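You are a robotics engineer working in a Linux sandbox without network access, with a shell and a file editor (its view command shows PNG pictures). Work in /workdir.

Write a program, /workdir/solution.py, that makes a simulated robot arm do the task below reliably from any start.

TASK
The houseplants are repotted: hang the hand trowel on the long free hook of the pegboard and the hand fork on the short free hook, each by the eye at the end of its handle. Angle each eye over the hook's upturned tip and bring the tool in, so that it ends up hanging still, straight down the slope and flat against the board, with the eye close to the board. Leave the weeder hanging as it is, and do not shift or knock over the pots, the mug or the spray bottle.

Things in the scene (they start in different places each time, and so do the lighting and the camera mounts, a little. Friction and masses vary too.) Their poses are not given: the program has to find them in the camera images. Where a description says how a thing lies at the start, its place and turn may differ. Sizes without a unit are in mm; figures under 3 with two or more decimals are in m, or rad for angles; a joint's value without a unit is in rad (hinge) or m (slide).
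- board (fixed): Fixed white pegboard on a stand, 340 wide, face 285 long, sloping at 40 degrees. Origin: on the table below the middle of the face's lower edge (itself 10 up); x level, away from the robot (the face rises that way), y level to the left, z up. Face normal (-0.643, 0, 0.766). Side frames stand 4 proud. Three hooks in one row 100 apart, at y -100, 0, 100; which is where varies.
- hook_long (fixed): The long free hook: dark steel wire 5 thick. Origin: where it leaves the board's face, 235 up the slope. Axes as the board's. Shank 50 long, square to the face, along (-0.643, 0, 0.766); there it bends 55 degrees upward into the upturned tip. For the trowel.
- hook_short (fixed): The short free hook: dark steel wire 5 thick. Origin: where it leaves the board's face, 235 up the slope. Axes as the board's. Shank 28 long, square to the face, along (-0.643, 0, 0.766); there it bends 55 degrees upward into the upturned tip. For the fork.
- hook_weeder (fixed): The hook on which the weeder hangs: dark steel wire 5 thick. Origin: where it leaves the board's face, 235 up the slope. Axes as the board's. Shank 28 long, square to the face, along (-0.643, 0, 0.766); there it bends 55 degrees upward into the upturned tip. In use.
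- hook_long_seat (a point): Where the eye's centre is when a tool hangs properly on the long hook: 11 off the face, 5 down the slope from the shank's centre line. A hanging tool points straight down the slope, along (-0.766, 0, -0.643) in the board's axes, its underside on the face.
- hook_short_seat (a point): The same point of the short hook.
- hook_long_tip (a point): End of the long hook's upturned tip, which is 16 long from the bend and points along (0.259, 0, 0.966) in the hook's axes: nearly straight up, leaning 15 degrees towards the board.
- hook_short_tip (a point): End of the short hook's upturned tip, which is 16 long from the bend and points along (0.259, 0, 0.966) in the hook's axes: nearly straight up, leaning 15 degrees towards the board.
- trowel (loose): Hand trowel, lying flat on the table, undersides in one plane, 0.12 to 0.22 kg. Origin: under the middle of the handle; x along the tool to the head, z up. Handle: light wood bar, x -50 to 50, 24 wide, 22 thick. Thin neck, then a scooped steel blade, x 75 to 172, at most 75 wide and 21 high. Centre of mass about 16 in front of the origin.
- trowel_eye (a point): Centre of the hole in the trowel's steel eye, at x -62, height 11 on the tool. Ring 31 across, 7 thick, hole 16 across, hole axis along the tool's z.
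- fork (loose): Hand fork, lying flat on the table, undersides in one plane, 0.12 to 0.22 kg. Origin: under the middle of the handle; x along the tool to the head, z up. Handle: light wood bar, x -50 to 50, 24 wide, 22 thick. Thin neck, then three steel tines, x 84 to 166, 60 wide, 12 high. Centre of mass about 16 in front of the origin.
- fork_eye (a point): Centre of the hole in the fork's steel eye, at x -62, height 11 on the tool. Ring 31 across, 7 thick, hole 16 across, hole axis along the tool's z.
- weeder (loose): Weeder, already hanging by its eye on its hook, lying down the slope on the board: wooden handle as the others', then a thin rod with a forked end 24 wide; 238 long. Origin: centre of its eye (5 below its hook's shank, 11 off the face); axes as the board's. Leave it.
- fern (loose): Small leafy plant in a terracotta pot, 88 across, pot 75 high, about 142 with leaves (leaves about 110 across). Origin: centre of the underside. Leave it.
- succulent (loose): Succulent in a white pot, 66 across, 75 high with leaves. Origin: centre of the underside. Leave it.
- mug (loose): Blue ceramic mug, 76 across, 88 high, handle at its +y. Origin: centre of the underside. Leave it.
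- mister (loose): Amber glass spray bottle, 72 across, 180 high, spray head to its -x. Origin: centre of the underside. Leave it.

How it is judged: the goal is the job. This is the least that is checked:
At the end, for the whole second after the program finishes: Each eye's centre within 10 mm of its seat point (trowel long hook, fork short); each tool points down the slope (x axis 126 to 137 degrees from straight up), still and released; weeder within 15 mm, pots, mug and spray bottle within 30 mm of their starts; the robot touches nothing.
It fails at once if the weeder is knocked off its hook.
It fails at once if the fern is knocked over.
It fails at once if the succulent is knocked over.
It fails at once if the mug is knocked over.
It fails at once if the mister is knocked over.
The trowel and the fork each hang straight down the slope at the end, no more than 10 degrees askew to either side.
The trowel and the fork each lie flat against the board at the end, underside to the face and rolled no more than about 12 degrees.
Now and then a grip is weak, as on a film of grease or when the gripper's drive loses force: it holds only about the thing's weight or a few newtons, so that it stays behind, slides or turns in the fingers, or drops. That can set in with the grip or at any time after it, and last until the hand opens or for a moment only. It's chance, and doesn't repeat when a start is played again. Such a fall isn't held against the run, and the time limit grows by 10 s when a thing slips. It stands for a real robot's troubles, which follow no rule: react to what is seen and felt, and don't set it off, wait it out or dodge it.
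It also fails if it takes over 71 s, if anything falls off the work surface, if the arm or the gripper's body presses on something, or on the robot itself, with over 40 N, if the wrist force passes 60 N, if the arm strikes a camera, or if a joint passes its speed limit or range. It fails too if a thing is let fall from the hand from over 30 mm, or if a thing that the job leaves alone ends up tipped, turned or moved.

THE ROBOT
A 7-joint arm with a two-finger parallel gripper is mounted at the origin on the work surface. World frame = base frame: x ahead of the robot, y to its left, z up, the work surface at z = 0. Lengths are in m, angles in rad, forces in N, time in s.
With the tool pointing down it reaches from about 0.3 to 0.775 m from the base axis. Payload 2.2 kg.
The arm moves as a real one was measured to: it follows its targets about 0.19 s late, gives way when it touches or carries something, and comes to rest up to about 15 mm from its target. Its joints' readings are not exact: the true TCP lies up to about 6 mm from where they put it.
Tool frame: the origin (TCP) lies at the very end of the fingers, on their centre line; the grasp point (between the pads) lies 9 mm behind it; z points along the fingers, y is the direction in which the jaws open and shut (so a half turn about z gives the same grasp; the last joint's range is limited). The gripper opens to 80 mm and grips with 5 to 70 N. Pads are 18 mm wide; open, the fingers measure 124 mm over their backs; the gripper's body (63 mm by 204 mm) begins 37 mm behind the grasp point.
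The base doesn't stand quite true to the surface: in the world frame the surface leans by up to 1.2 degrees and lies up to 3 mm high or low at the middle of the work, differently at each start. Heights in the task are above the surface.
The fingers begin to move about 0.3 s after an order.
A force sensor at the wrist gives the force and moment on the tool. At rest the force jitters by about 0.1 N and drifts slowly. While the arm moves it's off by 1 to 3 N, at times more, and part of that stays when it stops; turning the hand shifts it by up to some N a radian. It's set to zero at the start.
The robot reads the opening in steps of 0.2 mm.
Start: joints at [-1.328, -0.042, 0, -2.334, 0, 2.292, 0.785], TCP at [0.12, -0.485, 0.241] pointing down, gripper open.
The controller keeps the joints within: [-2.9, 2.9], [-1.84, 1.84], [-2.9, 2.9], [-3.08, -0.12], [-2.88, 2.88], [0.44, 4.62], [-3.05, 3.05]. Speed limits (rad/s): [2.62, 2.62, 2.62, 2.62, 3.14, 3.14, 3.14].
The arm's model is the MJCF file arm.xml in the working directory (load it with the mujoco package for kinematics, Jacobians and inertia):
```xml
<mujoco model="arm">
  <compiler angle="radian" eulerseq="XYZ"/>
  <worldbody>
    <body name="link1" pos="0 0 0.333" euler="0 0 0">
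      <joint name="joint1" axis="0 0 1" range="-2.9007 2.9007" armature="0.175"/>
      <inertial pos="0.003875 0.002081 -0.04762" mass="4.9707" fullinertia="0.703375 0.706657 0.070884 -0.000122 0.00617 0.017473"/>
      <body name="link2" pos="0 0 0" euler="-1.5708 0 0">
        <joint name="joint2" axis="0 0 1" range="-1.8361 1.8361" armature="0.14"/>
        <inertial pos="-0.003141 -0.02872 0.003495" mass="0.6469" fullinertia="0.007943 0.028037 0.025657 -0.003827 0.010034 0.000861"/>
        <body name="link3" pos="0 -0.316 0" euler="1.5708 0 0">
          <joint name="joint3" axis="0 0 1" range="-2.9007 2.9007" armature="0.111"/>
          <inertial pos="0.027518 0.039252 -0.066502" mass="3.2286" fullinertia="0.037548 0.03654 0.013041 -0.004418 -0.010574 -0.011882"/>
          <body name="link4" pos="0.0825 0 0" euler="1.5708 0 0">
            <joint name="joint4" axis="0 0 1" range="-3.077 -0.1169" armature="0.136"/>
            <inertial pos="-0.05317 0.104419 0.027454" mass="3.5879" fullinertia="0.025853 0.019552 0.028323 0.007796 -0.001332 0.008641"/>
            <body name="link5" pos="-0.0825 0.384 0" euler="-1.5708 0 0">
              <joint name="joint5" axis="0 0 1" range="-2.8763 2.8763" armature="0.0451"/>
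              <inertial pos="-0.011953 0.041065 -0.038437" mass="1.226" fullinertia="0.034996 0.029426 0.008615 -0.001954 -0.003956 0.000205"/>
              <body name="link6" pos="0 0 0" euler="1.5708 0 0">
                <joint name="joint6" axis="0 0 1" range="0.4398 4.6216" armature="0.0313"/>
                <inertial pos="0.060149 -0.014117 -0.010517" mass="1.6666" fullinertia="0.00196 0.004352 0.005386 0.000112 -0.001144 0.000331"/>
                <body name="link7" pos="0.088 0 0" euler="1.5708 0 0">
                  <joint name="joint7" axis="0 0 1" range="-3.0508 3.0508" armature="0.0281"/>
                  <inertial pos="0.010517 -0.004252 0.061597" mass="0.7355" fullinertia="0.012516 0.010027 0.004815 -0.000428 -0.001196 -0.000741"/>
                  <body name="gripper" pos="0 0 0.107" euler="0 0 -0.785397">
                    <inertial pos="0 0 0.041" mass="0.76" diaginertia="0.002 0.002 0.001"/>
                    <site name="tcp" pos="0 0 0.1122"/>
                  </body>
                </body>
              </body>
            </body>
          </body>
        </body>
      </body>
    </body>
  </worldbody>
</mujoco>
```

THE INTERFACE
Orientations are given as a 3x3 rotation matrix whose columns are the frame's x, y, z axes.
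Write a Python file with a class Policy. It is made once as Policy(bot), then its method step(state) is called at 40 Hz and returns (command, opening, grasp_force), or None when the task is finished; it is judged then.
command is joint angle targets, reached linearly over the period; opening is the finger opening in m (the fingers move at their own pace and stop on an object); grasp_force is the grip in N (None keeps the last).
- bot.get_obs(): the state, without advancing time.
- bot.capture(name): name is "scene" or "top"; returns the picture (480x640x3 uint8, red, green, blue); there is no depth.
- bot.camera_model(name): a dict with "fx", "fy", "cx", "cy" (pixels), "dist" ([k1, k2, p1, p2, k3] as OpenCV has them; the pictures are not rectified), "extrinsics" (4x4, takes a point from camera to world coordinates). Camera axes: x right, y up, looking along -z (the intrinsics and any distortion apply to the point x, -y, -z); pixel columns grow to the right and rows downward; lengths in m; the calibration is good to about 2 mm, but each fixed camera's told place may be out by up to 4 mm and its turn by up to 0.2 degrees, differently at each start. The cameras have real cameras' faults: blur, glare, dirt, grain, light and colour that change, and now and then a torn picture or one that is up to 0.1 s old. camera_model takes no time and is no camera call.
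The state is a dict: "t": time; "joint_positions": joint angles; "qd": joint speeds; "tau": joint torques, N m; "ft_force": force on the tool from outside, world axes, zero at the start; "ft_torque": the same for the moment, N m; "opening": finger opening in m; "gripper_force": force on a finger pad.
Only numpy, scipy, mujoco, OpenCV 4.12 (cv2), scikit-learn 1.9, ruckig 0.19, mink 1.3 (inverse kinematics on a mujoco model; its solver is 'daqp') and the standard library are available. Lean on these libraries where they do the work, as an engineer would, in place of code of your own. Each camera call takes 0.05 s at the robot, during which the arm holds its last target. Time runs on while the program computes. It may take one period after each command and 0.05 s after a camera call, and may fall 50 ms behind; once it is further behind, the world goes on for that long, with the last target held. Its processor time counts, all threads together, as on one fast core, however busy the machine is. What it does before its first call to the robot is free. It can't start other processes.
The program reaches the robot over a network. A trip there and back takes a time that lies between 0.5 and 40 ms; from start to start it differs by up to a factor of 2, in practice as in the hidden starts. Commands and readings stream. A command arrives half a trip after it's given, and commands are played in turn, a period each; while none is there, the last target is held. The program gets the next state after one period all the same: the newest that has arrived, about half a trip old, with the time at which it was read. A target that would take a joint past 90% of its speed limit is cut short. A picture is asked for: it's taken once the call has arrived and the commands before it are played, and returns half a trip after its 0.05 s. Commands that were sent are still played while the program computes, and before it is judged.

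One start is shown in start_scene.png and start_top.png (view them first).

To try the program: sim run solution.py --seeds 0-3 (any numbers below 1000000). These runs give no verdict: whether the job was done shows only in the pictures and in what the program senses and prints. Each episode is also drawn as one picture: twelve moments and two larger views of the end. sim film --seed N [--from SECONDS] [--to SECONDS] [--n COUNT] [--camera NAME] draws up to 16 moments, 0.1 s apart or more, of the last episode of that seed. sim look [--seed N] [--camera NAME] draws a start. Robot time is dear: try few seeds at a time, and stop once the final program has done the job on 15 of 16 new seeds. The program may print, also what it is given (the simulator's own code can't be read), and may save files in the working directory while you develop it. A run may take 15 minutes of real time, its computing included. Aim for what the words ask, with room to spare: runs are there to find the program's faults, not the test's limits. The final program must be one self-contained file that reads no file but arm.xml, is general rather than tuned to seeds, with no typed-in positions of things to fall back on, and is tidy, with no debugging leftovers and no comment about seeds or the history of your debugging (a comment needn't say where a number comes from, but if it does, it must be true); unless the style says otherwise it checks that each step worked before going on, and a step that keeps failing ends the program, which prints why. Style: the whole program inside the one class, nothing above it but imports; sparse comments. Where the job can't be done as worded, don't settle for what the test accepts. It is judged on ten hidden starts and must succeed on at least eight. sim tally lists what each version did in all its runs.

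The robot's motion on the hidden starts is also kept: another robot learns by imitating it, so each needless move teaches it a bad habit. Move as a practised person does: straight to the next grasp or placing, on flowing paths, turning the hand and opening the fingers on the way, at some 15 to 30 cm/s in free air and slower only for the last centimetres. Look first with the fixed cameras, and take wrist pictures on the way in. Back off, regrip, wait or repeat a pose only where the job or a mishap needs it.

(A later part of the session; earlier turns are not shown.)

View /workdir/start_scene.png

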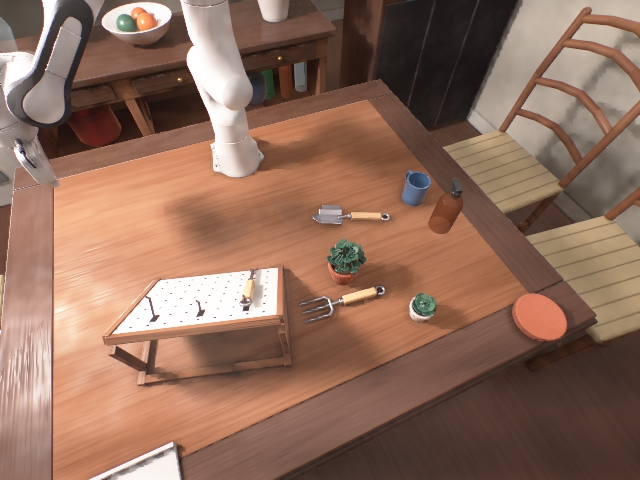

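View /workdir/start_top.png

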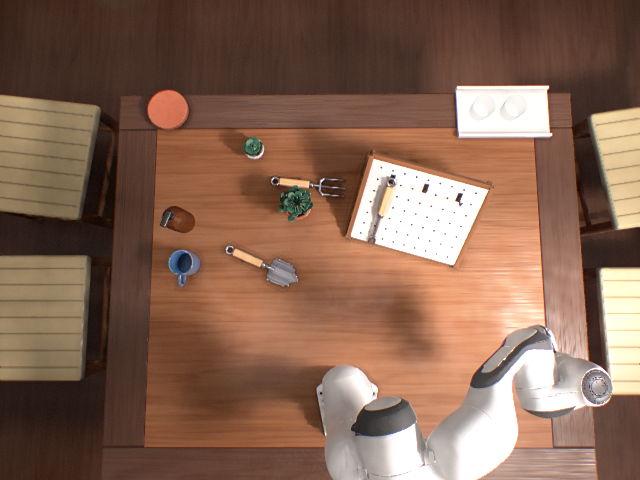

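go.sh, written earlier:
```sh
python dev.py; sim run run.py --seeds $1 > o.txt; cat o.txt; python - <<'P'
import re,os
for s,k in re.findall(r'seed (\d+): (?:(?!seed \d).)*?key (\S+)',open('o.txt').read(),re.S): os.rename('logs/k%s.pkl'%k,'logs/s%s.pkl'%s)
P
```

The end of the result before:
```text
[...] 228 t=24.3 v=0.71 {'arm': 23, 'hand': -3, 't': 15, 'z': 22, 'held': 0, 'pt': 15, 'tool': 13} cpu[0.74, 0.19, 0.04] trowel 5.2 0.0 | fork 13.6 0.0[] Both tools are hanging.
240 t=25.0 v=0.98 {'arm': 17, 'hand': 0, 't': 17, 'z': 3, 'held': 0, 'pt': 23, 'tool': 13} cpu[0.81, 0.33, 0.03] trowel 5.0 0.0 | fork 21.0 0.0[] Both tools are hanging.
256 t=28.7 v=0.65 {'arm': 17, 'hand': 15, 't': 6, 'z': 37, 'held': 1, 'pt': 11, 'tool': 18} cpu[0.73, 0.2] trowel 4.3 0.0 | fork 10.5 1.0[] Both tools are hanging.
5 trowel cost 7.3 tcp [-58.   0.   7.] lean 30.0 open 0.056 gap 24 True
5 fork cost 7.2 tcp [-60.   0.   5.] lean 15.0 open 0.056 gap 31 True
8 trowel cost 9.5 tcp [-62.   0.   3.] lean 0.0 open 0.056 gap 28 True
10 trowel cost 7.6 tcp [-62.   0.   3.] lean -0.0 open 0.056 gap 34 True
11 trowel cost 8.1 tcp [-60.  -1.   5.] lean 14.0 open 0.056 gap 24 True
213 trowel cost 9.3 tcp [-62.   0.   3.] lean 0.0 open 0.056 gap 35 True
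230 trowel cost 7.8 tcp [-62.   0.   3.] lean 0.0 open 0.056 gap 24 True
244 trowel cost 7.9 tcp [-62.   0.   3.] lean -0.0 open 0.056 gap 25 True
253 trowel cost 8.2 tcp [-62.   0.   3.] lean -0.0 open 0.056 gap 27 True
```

```bash
cd /workdir && export OMP_NUM_THREADS=1 && bash go.sh 8,130 | grep -v drawn; sim tally | tail -2
```

```text
seed 8: ran (32.46 s, 0.92 s of it while the program computed)
  peaks (forces smoothed over 0.04 s; joint_speed as a share of its limit): {'wrist_N': 10.7, 'joint_speed': 0.58}
  printed:
    0.42 grasp fork 0.0 0.0
    6.61 stopped [-2.8 -3.9  8.8]
    7.38 closed 23.634 59.776
    7.53 stopped [-0.1 -0.1 -1.3]
    8.81 closed 23.634 59.996
    13.10 seen fork 1.0 0.324 [ 0.7  3.5 -1.7] [-28.2  -4.5  47.2] [ -0.2 -22.2   0.4]
    15.54 seen fork 1.0 0.32 [-1.  -2.3 -1. ] [ 4.6  2.1 11.9] [ 0.1 -0.8  0.4]
    15.57 grasp trowel 9.511 1.0
    18.98 stopped [-5.2 -0.9  7.2]
    19.68 closed 31.356 51.942
    23.85 closed 23.634 59.956
    26.67 seen trowel 1.0 0.321 [-2.9  2.7 -2.8] [-24.4  -2.4  70.5] [  0.  -21.6   0. ]
    29.38 seen trowel 1.0 0.339 [-2.2 -2.7 -2.5] [ 5.6  2.8 11.7] [ 0.2 -0.3 -0. ]
    31.02 hung fork 0.353 [ 5.7  0.9 10.1] [-0.   0.2  0. ]
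    31.02 hung trowel 0.364 [ 6.   0.5 10.9] [ 0.  -0.2  0.4]
    Both tools are hanging.
    key 0.365880
seed 130: ran (32.03 s, 0.73 s of it while the program computed)
  peaks (forces smoothed over 0.04 s; joint_speed as a share of its limit): {'wrist_N': 6.36, 'joint_speed': 0.59}
  printed:
    0.49 grasp fork 2.33 0.0
    6.43 stopped [-1.1 -1.3  4.6]
    7.21 closed 23.634 59.088
    10.72 seen fork 1.0 0.314 [-11.2   3.3  -2.3] [-18.7   0.3  54.8] [ -0.2 -20.7   0.4]
    13.50 seen fork 1.0 0.315 [-2.7 -1.  -0.2] [ 5.4  2.2 12.6] [-0.1 -0.  -1.6]
    13.53 grasp trowel 9.281 1.0
    17.18 stopped [-0.5 -0.4  4. ]
    18.21 closed 23.4 58.967
    21.83 closed 24.336 56.719
    25.30 seen trowel 1.0 0.331 [-7.9  1.8 -1.9] [-21.1   2.2  74.9] [  0.3 -20.6  -1.5]
    28.07 seen trowel 1.0 0.324 [-2.7 -0.6 -1.2] [ 5.9 -0.2 12.1] [ 0.   1.2 -7.4]
    28.94 seen trowel 1.0 0.323 [ 0.2 -0.   0. ] [ 3.7  0.7 10.6] [-0.   0.2 -2.7]
    30.61 hung fork 0.359 [ 5.3  0.7 11.1] [ 0.   0.9 -5. ]
    30.61 hung trowel 0.338 [ 6.4 -0.6 11. ] [0.  0.3 0. ]
    Both tools are hanging.
    key 0.333591
2 run
version 21, run.py: 2 runs, on seeds 8,130; peak wrist force 11 N, highest fall 0 mm, largest shift of a thing to be left alone 0 mm
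The program as it stands hasn't run.
```

```bash
cd /workdir && md5sum solution.py; for r in 140-143 144-147; do sim run solution.py --seeds $r | grep -v "drawn\|printed"; done; sim tally | tail -1
```

```text
6825d2511692a617e6d8467231bdf63e  solution.py
seed 140: ran (27.25 s, 0.68 s of it while the program computed)
  peaks (forces smoothed over 0.04 s; joint_speed as a share of its limit): {'wrist_N': 9.52, 'joint_speed': 0.58}
    Both tools are hanging.
seed 141: ran (25.62 s, 0.77 s of it while the program computed)
  peaks (forces smoothed over 0.04 s; joint_speed as a share of its limit): {'wrist_N': 9.76, 'joint_speed': 0.5}
    Both tools are hanging.
seed 142: ran (30.29 s, 0.83 s of it while the program computed)
  peaks (forces smoothed over 0.04 s; joint_speed as a share of its limit): {'wrist_N': 9.02, 'joint_speed': 0.47}
    Both tools are hanging.
seed 143: ran (33.47 s, 1.6 s of it while the program computed)
  peaks (forces smoothed over 0.04 s; joint_speed as a share of its limit): {'wrist_N': 6.46, 'joint_speed': 0.51}
    Both tools are hanging.
4 run
seed 144: ran (29.89 s, 0.83 s of it while the program computed)
  peaks (forces smoothed over 0.04 s; joint_speed as a share of its limit): {'wrist_N': 9.0, 'joint_speed': 0.46}
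    Both tools are hanging.
seed 145: ran (26.02 s, 0.69 s of it while the program computed)
  peaks (forces smoothed over 0.04 s; joint_speed as a share of its limit): {'wrist_N': 10.62, 'joint_speed': 0.42}
    Both tools are hanging.
seed 146: ran (31.25 s, 0.9 s of it while the program computed)
  peaks (forces smoothed over 0.04 s; joint_speed as a share of its limit): {'wrist_N': 8.83, 'joint_speed': 0.42}
    Both tools are hanging.
seed 147: ran (29.22 s, 0.74 s of it while the program computed)
  peaks (forces smoothed over 0.04 s; joint_speed as a share of its limit): {'wrist_N': 10.06, 'joint_speed': 0.46}
    Both tools are hanging.
4 run
version 22, solution.py as it stands: 8 runs, on seeds 140-147; peak wrist force 11 N, highest fall 1 mm, largest shift of a thing to be left alone 0 mm
```

```bash
cd /workdir && for r in 148-151 152-155; do sim run solution.py --seeds $r | grep -v "drawn\|printed"; done; sim tally | tail -1; python - <<'P'
import cv2,glob,os,numpy as np
o=[]
for s in range(140,156):
    f=max(glob.glob('pics/film_*_%d.png'%s),key=os.path.getmtime); im=cv2.imread(f)
    a=cv2.resize(im[675+160:675+290,320:500],None,fx=2.4,fy=2.4,interpolation=cv2.INTER_CUBIC); b=cv2.resize(im[675+215:675+345,630:890],None,fx=2.4,fy=2.4,interpolation=cv2.INTER_CUBIC)
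    r=np.hstack([a,b]); cv2.putText(r,str(s),(4,20),0,.7,(0,255,255),2); o.append(r)
for k in(0,1): cv2.imwrite('z%d.png'%k,np.vstack([np.hstack(o[i:i+2]) for i in range(8*k,8*k+8,2)]))
P
```

View /workdir/z0.png

View /workdir/z1.png

```text
seed 148: ran (26.5 s, 0.61 s of it while the program computed)
  peaks (forces smoothed over 0.04 s; joint_speed as a share of its limit): {'wrist_N': 8.43, 'joint_speed': 0.31}
    Both tools are hanging.
seed 149: ran (43.18 s, 1.77 s of it while the program computed)
  peaks (forces smoothed over 0.04 s; joint_speed as a share of its limit): {'wrist_N': 12.41, 'joint_speed': 0.58}
    19.1 s: the fork was boxed in and had to be pushed aside
    Both tools are hanging.
seed 150: ran (26.09 s, 1.16 s of it while the program computed)
  peaks (forces smoothed over 0.04 s; joint_speed as a share of its limit): {'wrist_N': 9.67, 'joint_speed': 0.41}
    Both tools are hanging.
seed 151: ran (27.16 s, 0.74 s of it while the program computed)
  peaks (forces smoothed over 0.04 s; joint_speed as a share of its limit): {'wrist_N': 9.58, 'joint_speed': 0.54}
    Both tools are hanging.
4 run
seed 152: ran (27.02 s, 0.79 s of it while the program computed)
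  peaks (forces smoothed over 0.04 s; joint_speed as a share of its limit): {'wrist_N': 9.48, 'joint_speed': 0.36}
    Both tools are hanging.
seed 153: ran (27.38 s, 0.89 s of it while the program computed)
  peaks (forces smoothed over 0.04 s; joint_speed as a share of its limit): {'wrist_N': 9.1, 'joint_speed': 0.42}
    Both tools are hanging.
seed 154: ran (31.78 s, 0.75 s of it while the program computed)
  peaks (forces smoothed over 0.04 s; joint_speed as a share of its limit): {'wrist_N': 7.77, 'joint_speed': 0.46}
    Both tools are hanging.
seed 155: ran (26.51 s, 0.68 s of it while the program computed)
  peaks (forces smoothed over 0.04 s; joint_speed as a share of its limit): {'wrist_N': 8.38, 'joint_speed': 0.36}
    Both tools are hanging.
4 run
version 22, solution.py as it stands: 16 runs, on seeds 140-155; peak wrist force 12 N, highest fall 1 mm, largest shift of a thing to be left alone 0 mm
```

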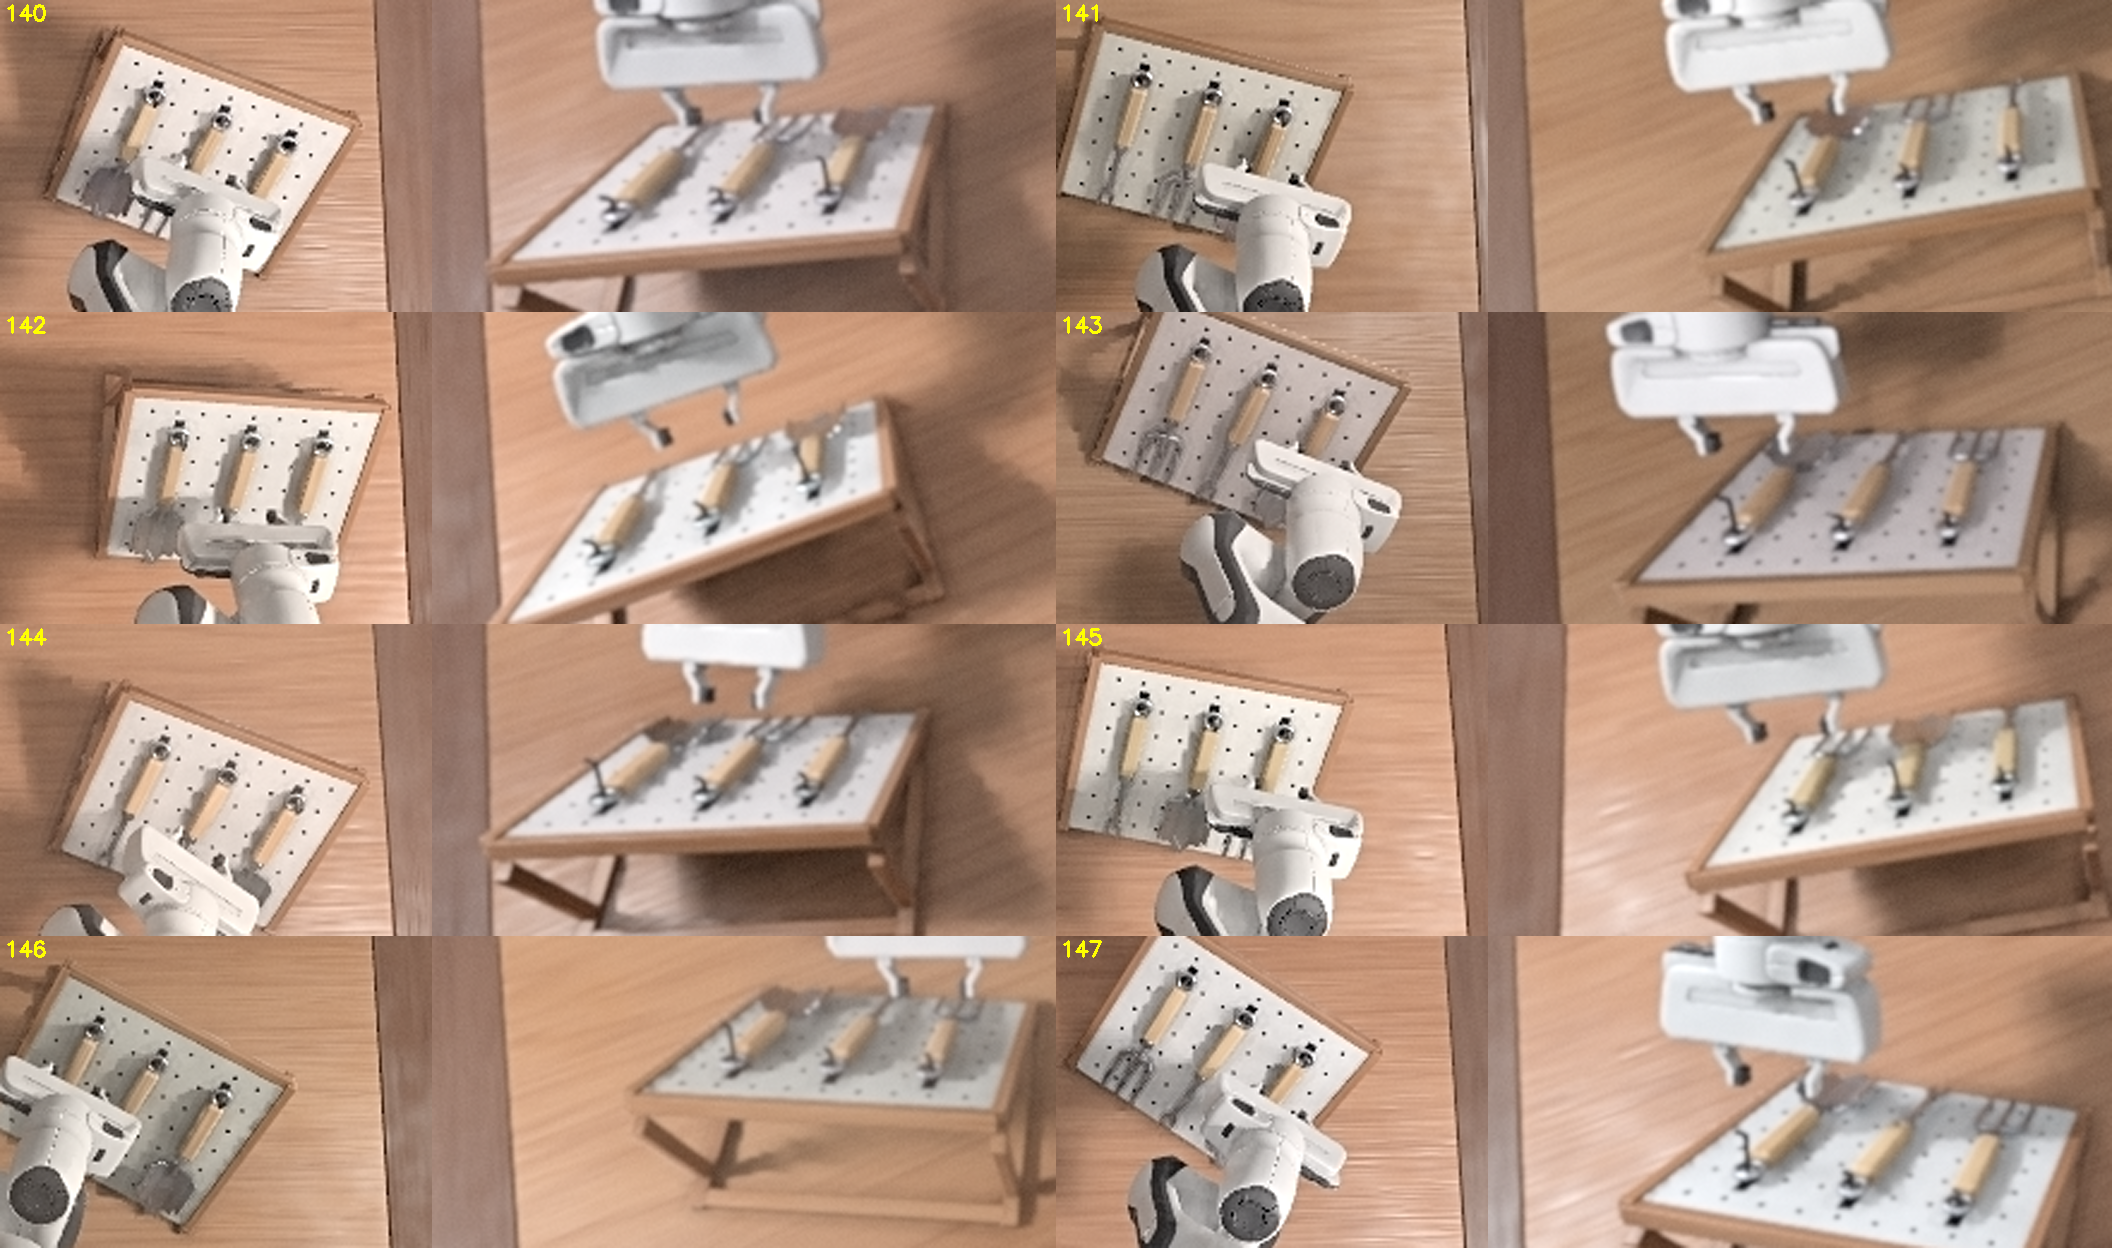

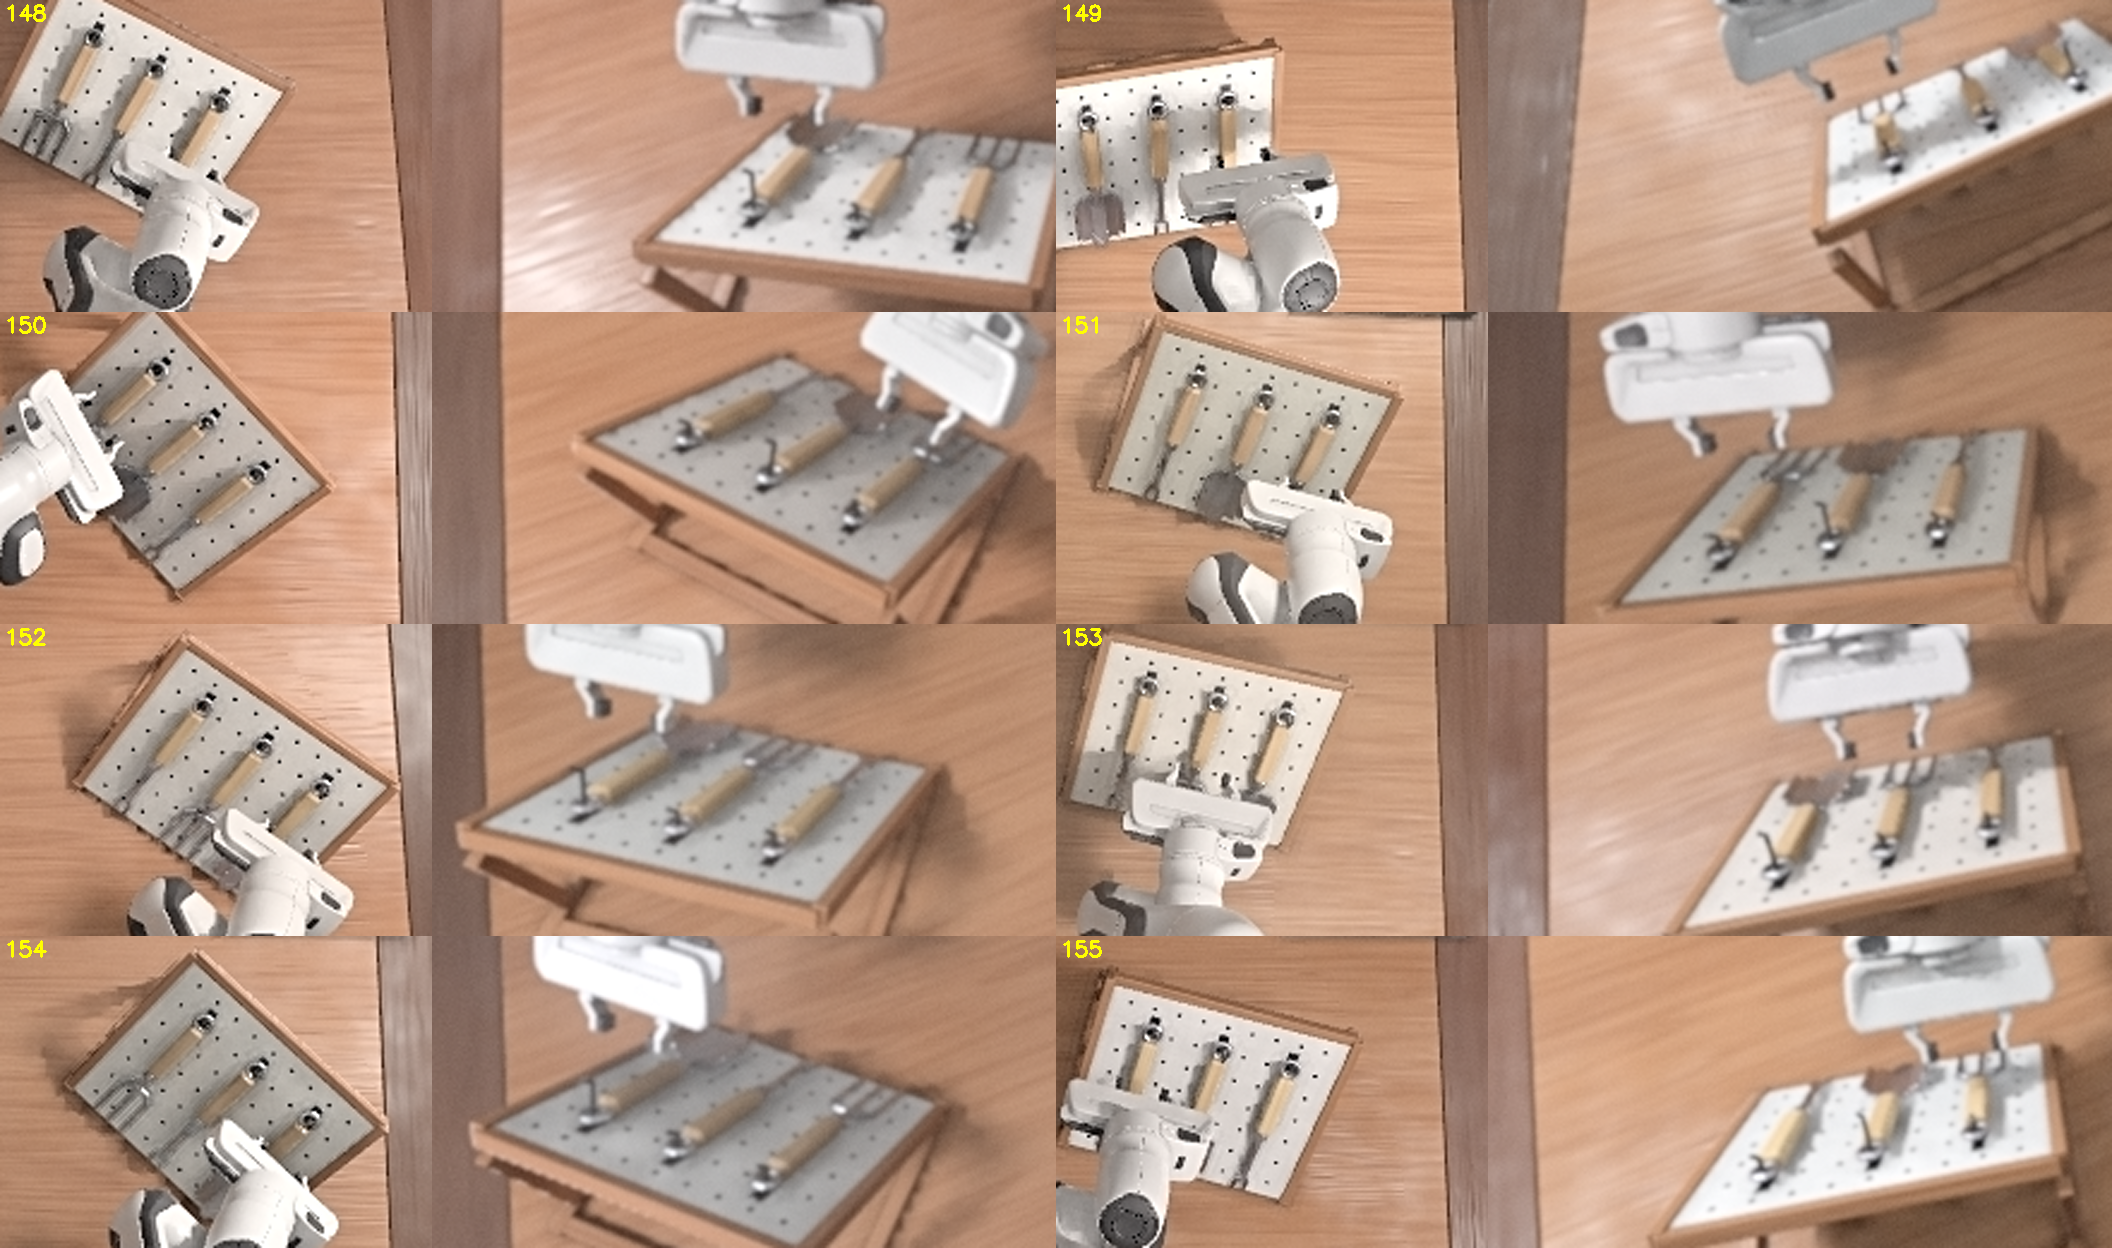

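```bash
cd /workdir && md5sum solution.py; python -m pyflakes solution.py; python - <<'P'
import ast
t=ast.parse(open('solution.py').read()); print([type(n).__name__ for n in t.body])
P
grep -nE "print\(|open\(|note|keep\(|pickle|[Ss]eed [0-9]|TODO" solution.py; grep -n "# " solution.py; wc -l solution.py
```

```text
6825d2511692a617e6d8467231bdf63e  solution.py
['ImportFrom', 'ImportFrom', 'ImportFrom', 'Import', 'Import', 'Import', 'Import', 'ImportFrom', 'ImportFrom', 'ImportFrom', 'ImportFrom', 'ClassDef']
946:            yield from self.wait_open()
956:    def wait_open(self):
976:        yield from self.wait_open()
1001:        yield from self.wait_open()
1094:        yield from self.wait_open()
1124:        yield from self.wait_open()
1159:                print(f"{self.state['t']:.1f} s: {why}")
1161:            print(f"Giving up after {self.TRIES} tries.")
1163:        print("Both tools are hanging.")
26:    # Face frame: x down the slope, z out of the face, so a hanging tool has its axes.
38:    # Stacks of upright cylinders: radius, bottom, top.
48:    # Impedance, friction and delay of the arm, fitted to a recorded motion.
70:        # Along a path the hand may roll a little, which spares the wrist fast swings near its singularity.
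91:    # ---- geometry ----
116:    # ---- vision ----
209:        # The pattern repeats, so match a wider one and keep the window of it that holds most holes.
377:            # Glare lifts the black level and flattens the contrast.
384:                # Changes of hue count for more than changes of brightness, which shadows also make.
426:        # The ring's inner and outer edges pass for each other; the truth lies between such rival fits.
449:    # ---- clearance ----
526:    # ---- planning ----
668:        # Closing on the handle centres and aligns it; the round eye stays as it lies.
819:    # ---- motion ----
907:    # ---- the job ----
996:        # Coming from the eye, the fingers have to pass over the handle's end.
1026:            # A handle caught askew holds the jaws apart.
1163 solution.py
```

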